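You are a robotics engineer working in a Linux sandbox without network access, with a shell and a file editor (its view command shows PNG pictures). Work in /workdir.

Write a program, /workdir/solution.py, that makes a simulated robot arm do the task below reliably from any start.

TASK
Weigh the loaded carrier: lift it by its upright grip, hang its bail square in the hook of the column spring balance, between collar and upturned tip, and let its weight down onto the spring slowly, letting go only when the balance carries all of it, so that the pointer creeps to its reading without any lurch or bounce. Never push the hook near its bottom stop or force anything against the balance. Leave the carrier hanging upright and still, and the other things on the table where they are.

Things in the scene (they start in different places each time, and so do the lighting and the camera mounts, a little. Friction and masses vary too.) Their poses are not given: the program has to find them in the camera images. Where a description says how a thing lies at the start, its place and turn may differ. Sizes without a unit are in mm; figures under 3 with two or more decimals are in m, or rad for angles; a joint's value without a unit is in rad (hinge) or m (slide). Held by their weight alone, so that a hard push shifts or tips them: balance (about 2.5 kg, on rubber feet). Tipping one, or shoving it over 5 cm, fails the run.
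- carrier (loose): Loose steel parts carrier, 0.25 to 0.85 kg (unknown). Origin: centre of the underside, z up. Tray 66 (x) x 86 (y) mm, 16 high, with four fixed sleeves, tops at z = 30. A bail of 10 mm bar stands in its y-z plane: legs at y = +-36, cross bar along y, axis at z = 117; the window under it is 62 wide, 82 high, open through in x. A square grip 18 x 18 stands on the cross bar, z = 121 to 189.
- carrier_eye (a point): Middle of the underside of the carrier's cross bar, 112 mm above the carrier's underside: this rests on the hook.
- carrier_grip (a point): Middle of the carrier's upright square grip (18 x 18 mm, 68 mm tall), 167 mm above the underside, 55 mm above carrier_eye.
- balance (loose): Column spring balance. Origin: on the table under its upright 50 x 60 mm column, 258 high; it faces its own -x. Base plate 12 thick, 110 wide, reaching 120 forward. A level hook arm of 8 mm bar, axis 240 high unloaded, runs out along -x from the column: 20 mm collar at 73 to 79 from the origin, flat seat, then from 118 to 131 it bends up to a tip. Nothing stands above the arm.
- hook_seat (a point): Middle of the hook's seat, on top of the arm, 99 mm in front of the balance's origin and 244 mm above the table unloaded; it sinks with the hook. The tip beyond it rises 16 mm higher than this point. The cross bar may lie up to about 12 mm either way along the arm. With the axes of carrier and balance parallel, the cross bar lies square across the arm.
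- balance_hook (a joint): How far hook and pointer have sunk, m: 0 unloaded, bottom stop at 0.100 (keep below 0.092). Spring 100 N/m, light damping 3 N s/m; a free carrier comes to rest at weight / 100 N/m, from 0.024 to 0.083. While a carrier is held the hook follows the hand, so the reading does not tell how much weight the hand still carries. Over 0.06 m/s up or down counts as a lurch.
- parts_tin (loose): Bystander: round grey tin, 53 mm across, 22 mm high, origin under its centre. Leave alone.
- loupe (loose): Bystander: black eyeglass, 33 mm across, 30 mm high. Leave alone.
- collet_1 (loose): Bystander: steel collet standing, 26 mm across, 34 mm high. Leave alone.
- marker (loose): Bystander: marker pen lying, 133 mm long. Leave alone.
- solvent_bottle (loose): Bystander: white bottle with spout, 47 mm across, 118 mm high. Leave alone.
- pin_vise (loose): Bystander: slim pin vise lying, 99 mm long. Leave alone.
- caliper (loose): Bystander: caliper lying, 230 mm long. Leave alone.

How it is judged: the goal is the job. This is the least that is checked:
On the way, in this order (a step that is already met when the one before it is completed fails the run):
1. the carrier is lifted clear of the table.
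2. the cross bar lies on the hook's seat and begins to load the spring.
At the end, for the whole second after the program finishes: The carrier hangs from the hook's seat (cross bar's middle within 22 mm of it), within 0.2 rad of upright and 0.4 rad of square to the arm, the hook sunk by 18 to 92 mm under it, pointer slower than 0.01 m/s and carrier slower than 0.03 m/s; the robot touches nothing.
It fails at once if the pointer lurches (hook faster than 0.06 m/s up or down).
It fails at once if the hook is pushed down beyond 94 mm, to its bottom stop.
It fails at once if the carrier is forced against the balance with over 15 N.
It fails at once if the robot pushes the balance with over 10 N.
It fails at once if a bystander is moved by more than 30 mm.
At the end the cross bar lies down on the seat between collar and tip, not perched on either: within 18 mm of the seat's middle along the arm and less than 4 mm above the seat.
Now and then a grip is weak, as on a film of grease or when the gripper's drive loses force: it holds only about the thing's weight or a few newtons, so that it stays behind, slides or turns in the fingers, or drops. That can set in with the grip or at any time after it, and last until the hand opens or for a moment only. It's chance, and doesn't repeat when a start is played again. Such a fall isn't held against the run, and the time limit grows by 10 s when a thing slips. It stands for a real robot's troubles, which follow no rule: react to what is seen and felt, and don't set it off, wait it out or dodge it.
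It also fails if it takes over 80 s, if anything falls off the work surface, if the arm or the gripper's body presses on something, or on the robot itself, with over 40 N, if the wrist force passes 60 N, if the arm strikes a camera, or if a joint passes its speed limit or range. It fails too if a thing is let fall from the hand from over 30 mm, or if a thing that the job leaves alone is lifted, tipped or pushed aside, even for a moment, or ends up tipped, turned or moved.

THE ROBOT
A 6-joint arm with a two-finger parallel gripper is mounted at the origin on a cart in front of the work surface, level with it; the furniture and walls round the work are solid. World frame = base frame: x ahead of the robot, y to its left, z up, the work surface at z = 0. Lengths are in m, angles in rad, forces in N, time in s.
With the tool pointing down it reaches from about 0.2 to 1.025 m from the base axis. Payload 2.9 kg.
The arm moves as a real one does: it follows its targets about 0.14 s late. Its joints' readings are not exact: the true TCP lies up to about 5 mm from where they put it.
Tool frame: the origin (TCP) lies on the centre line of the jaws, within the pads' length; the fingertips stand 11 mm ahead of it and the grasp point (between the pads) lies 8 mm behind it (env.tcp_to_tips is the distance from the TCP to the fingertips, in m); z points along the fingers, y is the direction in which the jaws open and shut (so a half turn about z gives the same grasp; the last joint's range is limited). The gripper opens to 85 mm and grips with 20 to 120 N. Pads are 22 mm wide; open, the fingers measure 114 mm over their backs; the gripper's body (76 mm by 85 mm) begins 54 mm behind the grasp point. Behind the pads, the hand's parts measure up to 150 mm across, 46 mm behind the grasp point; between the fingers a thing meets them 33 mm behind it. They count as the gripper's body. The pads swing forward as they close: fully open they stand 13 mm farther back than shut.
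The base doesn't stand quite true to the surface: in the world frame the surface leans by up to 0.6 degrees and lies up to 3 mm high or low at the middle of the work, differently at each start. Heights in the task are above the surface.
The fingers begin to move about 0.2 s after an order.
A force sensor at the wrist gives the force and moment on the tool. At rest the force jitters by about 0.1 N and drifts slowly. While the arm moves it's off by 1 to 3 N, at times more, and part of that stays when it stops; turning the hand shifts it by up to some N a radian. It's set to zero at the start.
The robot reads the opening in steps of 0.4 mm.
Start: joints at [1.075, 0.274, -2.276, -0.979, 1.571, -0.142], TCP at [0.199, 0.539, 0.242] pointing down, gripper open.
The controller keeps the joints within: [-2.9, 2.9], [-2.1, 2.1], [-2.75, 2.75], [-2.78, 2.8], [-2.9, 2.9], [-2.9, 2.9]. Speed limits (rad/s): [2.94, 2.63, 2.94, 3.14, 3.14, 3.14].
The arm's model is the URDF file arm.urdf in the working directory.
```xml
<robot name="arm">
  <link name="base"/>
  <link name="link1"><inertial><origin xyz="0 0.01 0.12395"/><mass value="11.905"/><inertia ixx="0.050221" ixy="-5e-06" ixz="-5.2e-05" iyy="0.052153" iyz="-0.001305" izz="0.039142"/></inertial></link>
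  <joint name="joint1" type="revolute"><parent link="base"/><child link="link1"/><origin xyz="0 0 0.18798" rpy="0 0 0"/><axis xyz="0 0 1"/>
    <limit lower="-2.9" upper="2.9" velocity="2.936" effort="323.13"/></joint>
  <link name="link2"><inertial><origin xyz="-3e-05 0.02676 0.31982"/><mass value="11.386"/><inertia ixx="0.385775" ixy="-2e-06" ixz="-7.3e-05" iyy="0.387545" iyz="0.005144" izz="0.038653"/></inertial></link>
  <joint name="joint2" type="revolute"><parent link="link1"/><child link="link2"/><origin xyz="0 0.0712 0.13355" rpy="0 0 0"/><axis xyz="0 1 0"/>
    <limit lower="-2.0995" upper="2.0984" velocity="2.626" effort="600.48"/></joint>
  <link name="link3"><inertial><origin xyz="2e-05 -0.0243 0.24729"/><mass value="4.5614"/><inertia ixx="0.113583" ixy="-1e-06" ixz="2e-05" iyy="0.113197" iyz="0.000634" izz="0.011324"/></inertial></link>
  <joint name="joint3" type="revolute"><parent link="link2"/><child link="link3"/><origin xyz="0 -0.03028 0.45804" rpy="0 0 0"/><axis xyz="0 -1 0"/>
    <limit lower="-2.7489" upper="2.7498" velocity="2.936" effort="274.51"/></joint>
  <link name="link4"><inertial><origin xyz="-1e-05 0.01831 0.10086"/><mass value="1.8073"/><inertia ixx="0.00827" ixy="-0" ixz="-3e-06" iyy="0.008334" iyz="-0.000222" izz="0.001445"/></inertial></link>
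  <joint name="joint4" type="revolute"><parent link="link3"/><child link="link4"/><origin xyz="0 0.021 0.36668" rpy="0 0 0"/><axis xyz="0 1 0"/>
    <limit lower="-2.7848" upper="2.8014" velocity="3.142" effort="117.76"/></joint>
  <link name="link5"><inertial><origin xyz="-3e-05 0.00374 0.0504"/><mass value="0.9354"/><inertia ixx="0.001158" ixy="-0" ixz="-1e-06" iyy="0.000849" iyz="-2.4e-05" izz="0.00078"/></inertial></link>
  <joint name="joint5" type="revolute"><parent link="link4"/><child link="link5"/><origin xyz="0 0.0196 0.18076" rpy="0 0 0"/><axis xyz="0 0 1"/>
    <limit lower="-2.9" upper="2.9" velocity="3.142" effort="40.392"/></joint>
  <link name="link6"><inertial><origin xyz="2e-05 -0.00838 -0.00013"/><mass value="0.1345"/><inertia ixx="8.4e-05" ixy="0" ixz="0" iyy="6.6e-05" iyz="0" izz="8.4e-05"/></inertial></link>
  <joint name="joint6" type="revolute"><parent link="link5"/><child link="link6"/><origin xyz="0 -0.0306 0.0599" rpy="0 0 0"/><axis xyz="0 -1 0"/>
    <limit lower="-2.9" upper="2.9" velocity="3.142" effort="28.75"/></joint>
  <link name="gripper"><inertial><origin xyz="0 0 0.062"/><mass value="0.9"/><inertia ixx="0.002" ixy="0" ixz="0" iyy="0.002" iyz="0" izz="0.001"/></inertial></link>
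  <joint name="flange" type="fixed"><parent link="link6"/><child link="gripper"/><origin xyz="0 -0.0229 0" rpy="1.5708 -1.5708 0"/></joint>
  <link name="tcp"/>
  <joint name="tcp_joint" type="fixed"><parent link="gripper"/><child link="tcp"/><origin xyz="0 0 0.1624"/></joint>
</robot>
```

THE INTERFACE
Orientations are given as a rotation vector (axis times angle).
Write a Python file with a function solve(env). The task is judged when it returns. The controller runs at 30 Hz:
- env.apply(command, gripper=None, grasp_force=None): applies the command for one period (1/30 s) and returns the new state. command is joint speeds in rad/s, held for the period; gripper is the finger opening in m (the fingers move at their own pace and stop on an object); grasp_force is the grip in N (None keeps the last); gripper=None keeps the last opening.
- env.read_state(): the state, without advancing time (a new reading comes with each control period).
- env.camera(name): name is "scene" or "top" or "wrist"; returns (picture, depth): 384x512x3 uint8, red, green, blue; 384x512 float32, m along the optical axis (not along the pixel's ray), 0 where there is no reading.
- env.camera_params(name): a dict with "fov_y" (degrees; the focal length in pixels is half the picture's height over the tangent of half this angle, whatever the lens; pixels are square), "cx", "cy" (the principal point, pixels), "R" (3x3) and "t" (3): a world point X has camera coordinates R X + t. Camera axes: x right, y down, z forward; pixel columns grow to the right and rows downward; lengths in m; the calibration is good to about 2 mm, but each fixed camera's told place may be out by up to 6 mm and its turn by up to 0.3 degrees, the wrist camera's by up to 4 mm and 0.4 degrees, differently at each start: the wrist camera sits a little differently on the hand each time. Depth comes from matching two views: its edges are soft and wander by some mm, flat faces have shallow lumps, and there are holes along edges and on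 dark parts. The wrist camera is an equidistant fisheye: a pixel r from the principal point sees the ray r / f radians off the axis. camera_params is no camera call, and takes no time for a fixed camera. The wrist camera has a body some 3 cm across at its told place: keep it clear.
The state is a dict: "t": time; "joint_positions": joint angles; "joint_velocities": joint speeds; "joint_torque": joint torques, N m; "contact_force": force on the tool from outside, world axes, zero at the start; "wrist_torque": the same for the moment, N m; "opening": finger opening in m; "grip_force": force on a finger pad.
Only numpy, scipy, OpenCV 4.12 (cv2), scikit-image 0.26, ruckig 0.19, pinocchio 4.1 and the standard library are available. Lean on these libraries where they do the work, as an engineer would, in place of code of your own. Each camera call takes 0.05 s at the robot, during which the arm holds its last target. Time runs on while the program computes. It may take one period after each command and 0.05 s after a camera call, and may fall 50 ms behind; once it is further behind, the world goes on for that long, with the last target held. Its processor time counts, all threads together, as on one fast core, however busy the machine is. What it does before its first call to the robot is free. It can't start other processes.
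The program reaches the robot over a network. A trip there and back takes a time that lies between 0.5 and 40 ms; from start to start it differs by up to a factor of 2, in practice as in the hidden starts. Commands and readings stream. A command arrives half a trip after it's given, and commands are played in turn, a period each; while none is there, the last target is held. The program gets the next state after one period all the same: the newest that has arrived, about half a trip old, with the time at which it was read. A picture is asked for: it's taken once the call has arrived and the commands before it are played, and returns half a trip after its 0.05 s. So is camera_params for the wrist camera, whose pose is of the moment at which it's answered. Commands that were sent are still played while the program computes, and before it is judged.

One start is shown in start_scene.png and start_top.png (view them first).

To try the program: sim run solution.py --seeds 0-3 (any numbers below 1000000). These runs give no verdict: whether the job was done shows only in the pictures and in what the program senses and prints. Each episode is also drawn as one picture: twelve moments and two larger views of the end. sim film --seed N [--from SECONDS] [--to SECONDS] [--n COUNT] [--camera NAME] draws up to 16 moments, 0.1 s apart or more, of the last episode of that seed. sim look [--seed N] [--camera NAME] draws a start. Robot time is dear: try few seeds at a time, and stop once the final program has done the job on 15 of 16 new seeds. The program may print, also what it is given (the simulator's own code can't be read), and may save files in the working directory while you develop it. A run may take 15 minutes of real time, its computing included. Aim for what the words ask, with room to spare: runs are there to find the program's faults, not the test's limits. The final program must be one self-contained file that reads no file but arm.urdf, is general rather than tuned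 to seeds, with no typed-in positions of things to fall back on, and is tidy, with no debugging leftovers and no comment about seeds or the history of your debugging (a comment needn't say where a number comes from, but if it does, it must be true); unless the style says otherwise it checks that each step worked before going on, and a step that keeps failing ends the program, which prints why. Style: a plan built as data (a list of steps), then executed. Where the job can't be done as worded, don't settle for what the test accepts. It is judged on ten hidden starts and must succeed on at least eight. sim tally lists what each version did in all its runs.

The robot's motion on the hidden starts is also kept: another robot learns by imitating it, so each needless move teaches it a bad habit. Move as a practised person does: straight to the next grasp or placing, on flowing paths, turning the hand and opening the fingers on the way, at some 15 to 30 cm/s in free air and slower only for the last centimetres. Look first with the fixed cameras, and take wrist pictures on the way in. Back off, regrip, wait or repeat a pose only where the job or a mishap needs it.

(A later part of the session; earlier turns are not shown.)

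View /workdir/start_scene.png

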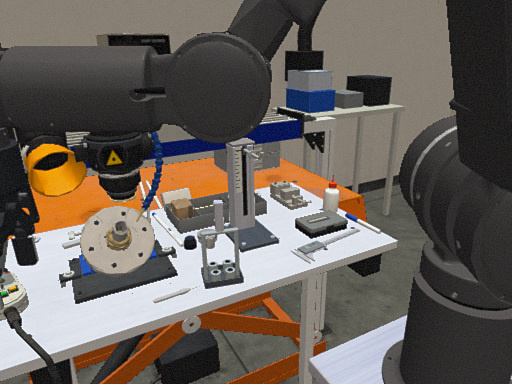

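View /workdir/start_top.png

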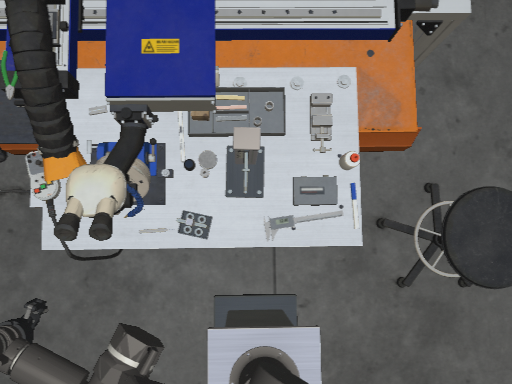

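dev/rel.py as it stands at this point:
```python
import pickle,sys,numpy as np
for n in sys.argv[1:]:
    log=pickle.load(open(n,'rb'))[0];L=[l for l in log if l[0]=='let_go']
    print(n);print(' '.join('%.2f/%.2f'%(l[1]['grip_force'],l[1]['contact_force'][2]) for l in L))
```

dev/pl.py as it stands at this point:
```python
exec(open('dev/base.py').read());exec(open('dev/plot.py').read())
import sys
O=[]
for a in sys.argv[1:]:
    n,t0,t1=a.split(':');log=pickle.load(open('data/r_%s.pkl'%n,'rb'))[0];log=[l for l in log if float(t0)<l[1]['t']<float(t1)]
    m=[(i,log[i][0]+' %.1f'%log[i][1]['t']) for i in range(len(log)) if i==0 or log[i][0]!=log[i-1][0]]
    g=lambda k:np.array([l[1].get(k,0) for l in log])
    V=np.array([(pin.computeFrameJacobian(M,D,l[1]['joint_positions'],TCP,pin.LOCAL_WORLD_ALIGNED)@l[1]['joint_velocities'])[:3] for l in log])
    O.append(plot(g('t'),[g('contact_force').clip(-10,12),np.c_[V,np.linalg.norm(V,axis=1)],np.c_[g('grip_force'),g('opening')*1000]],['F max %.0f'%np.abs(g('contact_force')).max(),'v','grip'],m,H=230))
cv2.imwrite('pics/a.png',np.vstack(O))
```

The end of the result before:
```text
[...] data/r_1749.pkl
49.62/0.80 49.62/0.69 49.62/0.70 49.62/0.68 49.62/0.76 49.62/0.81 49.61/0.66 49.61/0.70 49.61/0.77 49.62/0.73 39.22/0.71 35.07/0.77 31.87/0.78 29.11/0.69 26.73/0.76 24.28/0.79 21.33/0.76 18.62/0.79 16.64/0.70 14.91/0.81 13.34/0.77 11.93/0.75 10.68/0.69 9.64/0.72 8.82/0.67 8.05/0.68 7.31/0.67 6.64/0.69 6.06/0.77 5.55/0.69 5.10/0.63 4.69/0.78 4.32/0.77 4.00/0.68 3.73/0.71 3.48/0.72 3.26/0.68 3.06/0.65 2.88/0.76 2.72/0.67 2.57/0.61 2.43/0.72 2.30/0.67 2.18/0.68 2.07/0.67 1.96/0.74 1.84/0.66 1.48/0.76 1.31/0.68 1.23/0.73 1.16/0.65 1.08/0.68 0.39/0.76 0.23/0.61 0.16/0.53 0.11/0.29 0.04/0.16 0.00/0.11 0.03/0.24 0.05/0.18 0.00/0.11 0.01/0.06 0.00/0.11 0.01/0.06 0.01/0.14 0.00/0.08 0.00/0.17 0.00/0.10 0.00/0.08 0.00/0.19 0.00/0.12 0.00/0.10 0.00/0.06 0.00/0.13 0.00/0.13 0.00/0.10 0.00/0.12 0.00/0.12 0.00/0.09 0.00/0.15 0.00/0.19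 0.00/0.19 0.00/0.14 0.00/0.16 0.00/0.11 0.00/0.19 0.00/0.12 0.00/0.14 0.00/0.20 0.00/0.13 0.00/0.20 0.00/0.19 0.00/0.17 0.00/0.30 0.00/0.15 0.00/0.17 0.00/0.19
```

```bash
cd /workdir; sim run dev/wrap.py --seeds 7-14 > out.txt; grep -v "CAR\|BAL\|^    [0-9.]* [a-z_]*$\|drawn" out.txt
```

```text
seed 7: ran (20.62 s, 0.47 s of it while the program computed)
  peaks (forces smoothed over 0.04 s; joint_speed as a share of its limit): {'wrist_N': 3.9, 'joint_speed': 0.63}
  printed:
    The carrier hangs on the balance, which reads 3.3 N.
    end 18.2
    HANG mean [  0.   -0.4 -33.5   2.5  -0.6   1.2] amp [0.1 0.1 0.1 2.  1.3 2.7]
    sink 33.2 residual N 0.12
    saved 1808
seed 8: ran (22.37 s, 0.38 s of it while the program computed)
  peaks (forces smoothed over 0.04 s; joint_speed as a share of its limit): {'wrist_N': 5.23, 'joint_speed': 0.28}
  printed:
    The carrier hangs on the balance, which reads 4.7 N.
    end 20.0
    HANG mean [  0.4  -0.2 -46.6   5.2  -0.4   1.5] amp [0.1 0.  0.2 0.8 1.1 2.4]
    sink 45.6 residual N 0.09
    saved 1810
seed 9: ran (24.48 s, 0.43 s of it while the program computed)
  peaks (forces smoothed over 0.04 s; joint_speed as a share of its limit): {'wrist_N': 8.56, 'joint_speed': 0.27}
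  printed:
    The carrier hangs on the balance, which reads 8.0 N.
    end 22.2
    HANG mean [  0.4  -0.6 -79.3  -8.4  16.3 -10.8] amp [ 0.4  0.4  0.3  6.7 11.6  3.4]
    sink 80.3 residual N 0.19
    saved 1809
seed 10: ran (23.77 s, 0.47 s of it while the program computed)
  peaks (forces smoothed over 0.04 s; joint_speed as a share of its limit): {'wrist_N': 5.73, 'joint_speed': 0.29}
  printed:
    The carrier hangs on the balance, which reads 5.1 N.
    end 21.4
    HANG mean [  0.6   0.6 -51.1  -6.6   5.9   7.1] amp [0.1 0.  0.2 0.5 0.7 1.9]
    sink 50.1 residual N 0.10
    saved 1811
seed 11: ran (21.22 s, 0.41 s of it while the program computed)
  peaks (forces smoothed over 0.04 s; joint_speed as a share of its limit): {'wrist_N': 8.31, 'joint_speed': 0.26}
  printed:
    The carrier hangs on the balance, which reads 7.7 N.
    end 18.8
    HANG mean [  0.3  -0.5 -76.9  -5.2   3.6  -5.7] amp [0.  0.1 0.1 2.3 2.3 4.1]
    sink 75.7 residual N 0.34
    saved 1844
seed 12: ran (20.69 s, 0.36 s of it while the program computed)
  peaks (forces smoothed over 0.04 s; joint_speed as a share of its limit): {'wrist_N': 8.62, 'joint_speed': 0.34}
  printed:
    The carrier hangs on the balance, which reads 8.0 N.
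    end 18.4
    HANG mean [  0.2  -0.1 -80.    1.2  -1.2  -2. ] amp [0.1 0.2 0.1 4.3 2.1 1.8]
    sink 78.6 residual N 0.43
    saved 1852
seed 13: ran (25.21 s, 0.28 s of it while the program computed)
  peaks (forces smoothed over 0.04 s; joint_speed as a share of its limit): {'wrist_N': 7.65, 'joint_speed': 0.6}
  printed:
    The carrier hangs on the balance, which reads 7.0 N.
    end 22.9
    HANG mean [  0.7  -0.2 -70.6   0.9   0.2   0.5] amp [0.1 0.1 0.1 1.4 1.4 3.4]
    sink 70.3 residual N 0.03
    saved 1855
seed 14: ran (21.07 s, 0.33 s of it while the program computed)
  peaks (forces smoothed over 0.04 s; joint_speed as a share of its limit): {'wrist_N': 8.23, 'joint_speed': 0.25}
  printed:
    The carrier hangs on the balance, which reads 7.7 N.
    end 18.8
    HANG mean [  0.7   0.1 -77.3  -1.6   5.6   3.5] amp [0.1 0.  0.2 0.7 0.3 3. ]
    sink 77.4 residual N 0.20
    saved 1868
8 run
```

```bash
cd /workdir; grep -A22 "^seed 9: \|^seed 13: " out.txt; python3 dev/rel.py data/r_1809.pkl data/r_1855.pkl data/r_1811.pkl;python3 dev/pl.py 1809:7.5:22 1855:0:23
```

View /workdir/pics/a.png

```text
seed 9: ran (24.48 s, 0.43 s of it while the program computed)
  peaks (forces smoothed over 0.04 s; joint_speed as a share of its limit): {'wrist_N': 8.56, 'joint_speed': 0.27}
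  printed:
    The carrier hangs on the balance, which reads 8.0 N.
    0.00 survey
    0.48 reach
    2.98 descend
          CAR 0.99 d [ 6.8  4.2 -6.4] lean [ 3.8 -2. ] yaw -0.014 | [464.1 116.  112.8] lean [0.1 2.4] yaw 2.957
    4.82 grip
    5.35 lift
          CAR 1.00 d [-1.5 -0.3 -0.3] lean [-2.8 17.4] yaw 0.002 | [463.5 116.  130.3] lean [ 1. 15.] yaw -0.183
    6.15 carry
    7.42 thread
          CAR 1.00 d [ 0.5 -0.  -1.3] lean [ 0.  -8.9] yaw -0.002 | [471.3  26.2 276.1] lean [ -4.7 -16.7] yaw 0.074
          BAL 0.62 d [-7.5 -3.6  0.7] lean [ 0.9 -5. ] yaw 0.001 | [548.7  25.3 244.7] lean [ 1.3 -4.9] yaw 0.084
    8.78 lower
          CAR 0.76 d [0.  0.  0.1] lean [-0.1 -1.4] yaw 0.004 | [547.8  25.2 270.9] lean [1.1 2.6] yaw 0.088
          BAL 0.88 d [ 1.2 -0.3  1.2] lean [0.7 8.6] yaw 0.003 | [549.9  25.1 245.2] lean [-0.   8.6] yaw 0.087
    13.99 let_go
    20.79 withdraw
          CAR 0.76 d [0.4 0.1 0. ] lean [-0.3  4.4] yaw -0.007 | [550.8  25.1 165.6] lean [-0.9  3.1] yaw 0.080
    end 22.2
    HANG mean [  0.4  -0.6 -79.3  -8.4  16.3 -10.8] amp [ 0.4  0.4  0.3  6.7 11.6  3.4]
--
seed 13: ran (25.21 s, 0.28 s of it while the program computed)
  peaks (forces smoothed over 0.04 s; joint_speed as a share of its limit): {'wrist_N': 7.65, 'joint_speed': 0.6}
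  printed:
    The carrier hangs on the balance, which reads 7.0 N.
    0.00 survey
    0.41 reach
    3.08 descend
          CAR 0.99 d [ 3.2 10.5 -0. ] lean [14.   2.7] yaw 0.003 | [449.2 161.5 112.6] lean [-4.7 -2.2] yaw 2.263
    4.85 grip
    5.38 lift
          CAR 1.00 d [ 0.1 -1.4  0.1] lean [-2.5  7.8] yaw 0.003 | [449.1 161.5 130.7] lean [ 0.6 -0.7] yaw -0.873
    6.19 carry
    7.49 thread
          CAR 1.00 d [-0.   0.   0.3] lean [-0.2 -2.7] yaw -0.005 | [461.4  65.3 278.4] lean [-2.3 -6.9] yaw -0.104
          BAL 0.62 d [-11.1  -7.7   0.6] lean [ 1.7 -4.9] yaw 0.003 | [533.3  44.2 244.6] lean [ 1.2 -5. ] yaw -0.097
    8.83 lower
          CAR 0.76 d [-0.  -0.  -0.1] lean [-0.5  3.8] yaw 0.004 | [534.   44.1 272.1] lean [-0.5  3.1] yaw -0.093
          BAL 0.88 d [ 0.9 -0.   1.4] lean [ 1.9 12.2] yaw -0.007 | [534.2  44.1 245.4] lean [ 3.1 11.9] yaw -0.104
    13.55 let_go
    21.48 withdraw
          CAR 0.76 d [ 0.1 -0.2 -0.8] lean [ 0.8 -0.5] yaw -0.001 | [534.7  43.8 174.9] lean [ 0.5 -1.8] yaw -0.106
    end 22.9
    HANG mean [  0.7  -0.2 -70.6   0.9   0.2   0.5] amp [0.1 0.1 0.1 1.4 1.4 3.4]
data/r_1809.pkl
52.91/-0.41 52.91/-0.51 52.91/-0.58 52.91/-0.61 52.91/-0.55 52.91/-0.61 52.91/-0.56 52.91/-0.64 52.91/-0.61 46.86/-0.53 36.41/-0.60 32.25/-0.68 28.97/-0.61 26.14/-0.56 23.68/-0.57 20.86/-0.58 18.14/-0.65 16.26/-0.56 14.79/-0.60 13.44/-0.61 12.18/-0.57 11.01/-0.63 10.00/-0.57 9.18/-0.58 8.39/-0.59 7.56/-0.54 6.79/-0.54 6.11/-0.54 5.50/-0.61 4.96/-0.57 4.46/-0.60 4.01/-0.54 3.62/-0.56 3.29/-0.57 3.00/-0.53 2.73/-0.59 2.50/-0.53 2.31/-0.50 2.22/-0.57 2.06/-0.58 2.05/-0.48 1.92/-0.53 1.90/-0.49 1.86/-0.62 1.78/-0.56 1.72/-0.62 1.76/-0.47 1.68/-0.50 1.64/-0.55 1.61/-0.51 1.60/-0.50 1.57/-0.50 1.51/-0.55 1.49/-0.52 1.45/-0.49 1.49/-0.52 1.43/-0.46 1.40/-0.49 1.37/-0.49 1.34/-0.52 1.38/-0.45 1.33/-0.51 1.29/-0.46 1.28/-0.48 1.25/-0.46 1.23/-0.49 1.27/-0.42 1.21/-0.53 1.19/-0.47 1.18/-0.51 1.15/-0.43 1.13/-0.45 1.16/-0.41 1.13/-0.49 1.10/-0.52 1.09/-0.41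 1.07/-0.52 1.05/-0.55 1.03/-0.50 1.06/-0.45 1.03/-0.50 1.01/-0.53 0.99/-0.48 0.98/-0.47 0.97/-0.52 0.95/-0.46 0.98/-0.50 0.95/-0.48 0.93/-0.53 0.92/-0.50 0.90/-0.48 0.89/-0.50 0.88/-0.45 0.89/-0.47 0.88/-0.53 0.86/-0.39 0.84/-0.49 0.83/-0.52 0.82/-0.51 0.81/-0.55 0.80/-0.55 0.82/-0.55 0.79/-0.50 0.78/-0.44 0.77/-0.46 0.75/-0.49 0.74/-0.47 0.73/-0.49 0.75/-0.45 0.73/-0.40 0.71/-0.48 0.70/-0.45 0.69/-0.47 0.68/-0.41 0.67/-0.41 0.68/-0.42 0.67/-0.46 0.65/-0.42 0.63/-0.44 0.63/-0.40 0.61/-0.41 0.60/-0.47 0.62/-0.43 0.60/-0.38 0.58/-0.48 0.57/-0.43 0.56/-0.37 0.55/-0.44 0.55/-0.43 0.55/-0.45 0.53/-0.43 0.52/-0.47 0.51/-0.48 0.50/-0.46 0.50/-0.49 0.50/-0.48 0.48/-0.40 0.47/-0.36 0.46/-0.48 0.45/-0.47 0.46/-0.41 0.45/-0.37 0.43/-0.46 0.42/-0.44 0.41/-0.47 0.40/-0.50 0.41/-0.46 0.39/-0.41 0.38/-0.33 0.38/-0.45 0.37/-0.36 0.36/-0.42 0.36/-0.40 0.34/-0.43 0.34/-0.45 0.33/-0.46 0.32/-0.43 0.31/-0.47 0.32/-0.44 0.30/-0.44 0.29/-0.40 0.29/-0.41 0.28/-0.47 0.28/-0.52 0.27/-0.44 0.26/-0.39 0.25/-0.43 0.24/-0.44 0.23/-0.43 0.22/-0.43 0.20/-0.36 0.19/-0.39 0.17/-0.40 0.15/-0.43 0.12/-0.39 0.09/-0.48 0.07/-0.45 0.03/-0.37 0.00/-0.44 0.01/-0.34 0.00/-0.42 0.00/-0.42 0.00/-0.33 0.00/-0.39 0.00/-0.45 0.00/-0.37 0.00/-0.38 0.00/-0.45 0.00/-0.35 0.00/-0.44 0.00/-0.46 0.00/-0.41 0.00/-0.35 0.00/-0.37 0.00/-0.44 0.00/-0.39 0.00/-0.43 0.00/-0.34 0.00/-0.43 0.00/-0.38 0.00/-0.47 0.00/-0.43 0.00/-0.37 0.00/-0.46
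data/r_1855.pkl
53.05/-0.00 53.06/-0.02 53.06/0.08 53.06/0.15 53.05/0.15 53.06/0.06 53.06/0.09 53.06/0.03 53.06/0.06 53.06/0.06 38.02/0.14 33.28/-0.02 29.82/0.04 26.87/0.06 24.32/0.07 21.71/0.04 18.57/0.03 15.92/-0.04 14.37/0.02 13.09/-0.06 11.96/-0.04 10.99/-0.05 10.19/-0.09 9.58/-0.04 9.11/0.03 8.66/-0.06 8.32/0.25 7.64/-0.18 7.15/-0.10 6.87/-0.13 6.55/-0.07 6.29/-0.17 6.03/-0.36 5.66/-0.12 5.53/-0.15 5.33/-0.13 5.16/-0.15 5.02/-0.20 4.84/-0.31 4.50/-0.10 4.43/-0.10 4.33/-0.09 4.16/-0.07 4.08/-0.12 3.95/-0.06 3.86/-0.11 3.77/-0.14 3.67/-0.17 3.59/-0.18 3.51/-0.11 3.43/-0.12 3.35/-0.12 3.28/-0.09 3.21/-0.12 3.13/-0.12 3.07/-0.15 3.00/-0.12 2.94/-0.11 2.88/-0.09 2.82/-0.07 2.76/-0.15 2.71/-0.14 2.66/-0.20 2.61/-0.15 2.56/-0.19 2.51/-0.14 2.46/-0.18 2.41/-0.06 2.37/-0.19 2.33/-0.12 2.28/-0.14 2.24/-0.16 2.20/-0.19 2.16/-0.07 2.12/-0.15 2.01/-0.19 1.98/-0.05 1.96/-0.07 1.91/-0.13 1.89/-0.16 1.86/-0.16 1.82/-0.21 1.80/-0.14 1.77/-0.17 1.74/-0.12 1.71/-0.16 1.68/-0.20 1.66/-0.18 1.63/-0.20 1.61/-0.15 1.58/-0.03 1.56/-0.12 1.54/-0.11 1.51/-0.11 1.49/-0.07 1.45/-0.21 1.42/-0.22 1.41/-0.13 1.38/-0.11 1.36/-0.13 1.35/-0.12 1.32/-0.14 1.31/-0.13 1.29/-0.11 1.27/-0.09 1.25/-0.14 1.24/-0.12 1.22/-0.21 1.20/-0.16 1.19/-0.07 1.17/-0.08 1.15/-0.12 1.14/-0.18 1.12/-0.16 1.11/-0.10 1.09/-0.07 1.08/-0.25 1.06/-0.07 1.05/-0.10 1.04/-0.10 1.02/-0.14 1.01/-0.15 0.99/-0.04 0.97/-0.07 0.96/-0.13 0.95/-0.11 0.94/-0.19 0.93/-0.15 0.91/-0.11 0.90/-0.14 0.89/-0.07 0.88/-0.16 0.87/-0.12 0.86/-0.15 0.85/-0.13 0.84/-0.05 0.83/-0.14 0.82/-0.11 0.81/-0.09 0.80/-0.17 0.79/-0.10 0.78/-0.10 0.77/-0.11 0.76/-0.15 0.75/-0.16 0.74/-0.09 0.73/-0.08 0.71/-0.14 0.70/-0.19 0.69/-0.13 0.68/-0.11 0.67/-0.11 0.66/-0.09 0.65/-0.19 0.64/-0.14 0.63/-0.14 0.62/-0.23 0.61/-0.15 0.60/-0.11 0.59/-0.13 0.58/-0.15 0.57/-0.10 0.56/-0.28 0.55/-0.12 0.55/-0.10 0.54/-0.19 0.53/-0.14 0.51/-0.28 0.50/-0.18 0.49/-0.17 0.49/-0.17 0.48/-0.19 0.47/-0.12 0.46/-0.09 0.45/-0.09 0.44/-0.14 0.44/-0.10 0.43/-0.15 0.42/-0.11 0.41/-0.14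 0.40/-0.12 0.40/-0.14 0.39/-0.15 0.38/-0.10 0.37/-0.21 0.36/-0.13 0.35/-0.06 0.34/-0.15 0.34/-0.06 0.33/-0.12 0.32/-0.12 0.32/-0.09 0.31/-0.13 0.30/-0.06 0.30/-0.14 0.29/-0.12 0.28/-0.19 0.27/-0.11 0.27/-0.15 0.26/-0.05 0.26/-0.11 0.25/-0.10 0.24/-0.17 0.23/-0.20 0.22/-0.15 0.21/-0.14 0.19/-0.14 0.17/-0.15 0.15/-0.10 0.09/-0.16 0.04/-0.10 0.06/-0.11 0.02/-0.02 0.01/0.07 0.00/0.06 0.00/0.05 0.00/0.07 0.00/0.07 0.00/0.08 0.00/0.08 0.00/-0.01 0.00/0.03 0.00/-0.01 0.00/0.12 0.00/0.05 0.00/0.09 0.00/0.06 0.00/0.04 0.00/0.03 0.00/0.07 0.00/0.07 0.00/0.01 0.00/0.09 0.00/0.04 0.00/0.13 0.00/0.10 0.00/0.07 0.00/0.11
data/r_1811.pkl
52.73/-0.23 52.73/-0.14 52.73/-0.19 52.73/-0.20 52.73/-0.19 52.73/-0.27 52.73/-0.16 52.73/-0.16 52.73/-0.12 45.98/-0.09 34.70/-0.19 30.67/-0.12 27.57/-0.06 24.90/-0.14 22.60/-0.15 19.95/-0.18 17.47/-0.15 15.87/-0.21 14.66/-0.15 13.53/-0.14 12.45/-0.14 11.42/-0.14 10.52/-0.12 9.76/-0.19 9.03/-0.15 8.30/-0.09 7.66/-0.18 7.12/-0.16 6.68/-0.17 6.22/-0.24 5.72/-0.17 5.34/-0.11 5.10/-0.08 4.88/-0.19 4.68/-0.09 4.49/-0.19 4.32/-0.14 4.16/-0.09 4.03/-0.11 3.90/-0.09 3.77/-0.01 3.70/-0.12 3.35/-0.05 3.35/-0.14 3.21/-0.08 3.12/-0.06 3.04/-0.14 2.95/-0.13 2.88/-0.08 2.81/-0.15 2.75/-0.13 2.68/-0.08 2.62/-0.13 2.56/-0.03 2.51/-0.02 2.45/-0.06 2.40/-0.11 2.35/-0.03 2.30/-0.12 2.25/-0.06 2.21/-0.19 2.17/-0.10 2.12/-0.11 2.08/-0.10 2.04/-0.22 2.00/-0.10 1.97/-0.08 1.93/-0.19 1.90/-0.10 1.86/-0.22 1.83/-0.19 1.80/-0.16 1.77/-0.16 1.74/-0.23 1.71/-0.17 1.68/-0.24 1.65/-0.16 1.62/-0.16 1.60/-0.22 1.57/-0.15 1.54/-0.21 1.52/-0.18 1.50/-0.17 1.47/-0.21 1.45/-0.19 1.43/-0.25 1.41/-0.17 1.39/-0.27 1.37/-0.24 1.35/-0.16 1.33/-0.25 1.31/-0.20 1.29/-0.24 1.27/-0.29 1.25/-0.22 1.23/-0.27 1.22/-0.24 1.20/-0.28 1.18/-0.21 1.17/-0.30 1.15/-0.21 1.14/-0.27 1.12/-0.20 1.10/-0.18 1.09/-0.30 1.08/-0.24 1.06/-0.22 1.05/-0.22 1.03/-0.22 1.02/-0.26 1.01/-0.17 0.99/-0.21 0.98/-0.27 0.97/-0.23 0.96/-0.24 0.94/-0.22 0.93/-0.26 0.92/-0.17 0.91/-0.25 0.90/-0.28 0.89/-0.29 0.88/-0.17 0.87/-0.28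 0.86/-0.30 0.85/-0.22 0.83/-0.30 0.82/-0.28 0.81/-0.22 0.80/-0.27 0.79/-0.31 0.78/-0.33 0.77/-0.19 0.76/-0.23 0.75/-0.35 0.74/-0.23 0.73/-0.21 0.72/-0.18 0.71/-0.31 0.70/-0.30 0.69/-0.30 0.68/-0.21 0.67/-0.30 0.66/-0.25 0.65/-0.26 0.64/-0.16 0.63/-0.12 0.62/-0.22 0.61/-0.20 0.61/-0.20 0.60/-0.27 0.59/-0.20 0.58/-0.28 0.57/-0.35 0.56/-0.25 0.55/-0.32 0.54/-0.31 0.53/-0.24 0.52/-0.29 0.51/-0.24 0.51/-0.25 0.50/-0.30 0.49/-0.29 0.48/-0.24 0.47/-0.30 0.46/-0.27 0.45/-0.24 0.45/-0.24 0.44/-0.27 0.43/-0.30 0.42/-0.30 0.41/-0.27 0.40/-0.27 0.40/-0.28 0.39/-0.19 0.38/-0.23 0.37/-0.28 0.36/-0.27 0.36/-0.25 0.35/-0.23 0.34/-0.20 0.33/-0.26 0.32/-0.27 0.32/-0.27 0.31/-0.22 0.30/-0.28 0.29/-0.22 0.28/-0.28 0.27/-0.22 0.27/-0.35 0.26/-0.32 0.25/-0.19 0.24/-0.32 0.23/-0.31 0.21/-0.23 0.20/-0.23 0.18/-0.26 0.16/-0.27 0.13/-0.26 0.11/-0.20 0.08/-0.17 0.05/-0.16 0.03/-0.12 0.00/-0.07 0.00/0.00 0.00/-0.01 0.00/0.01 0.00/-0.03 0.00/-0.02 0.00/0.03 0.00/0.03 0.00/-0.01 0.00/0.00 0.00/-0.05 0.00/-0.02 0.00/0.01 0.00/-0.06 0.00/-0.00 0.00/-0.04 0.00/-0.13 0.00/-0.03 0.00/0.01 0.00/0.00 0.00/-0.11 0.00/-0.06 0.00/-0.03 0.00/-0.04 0.00/-0.09 0.00/-0.09
```

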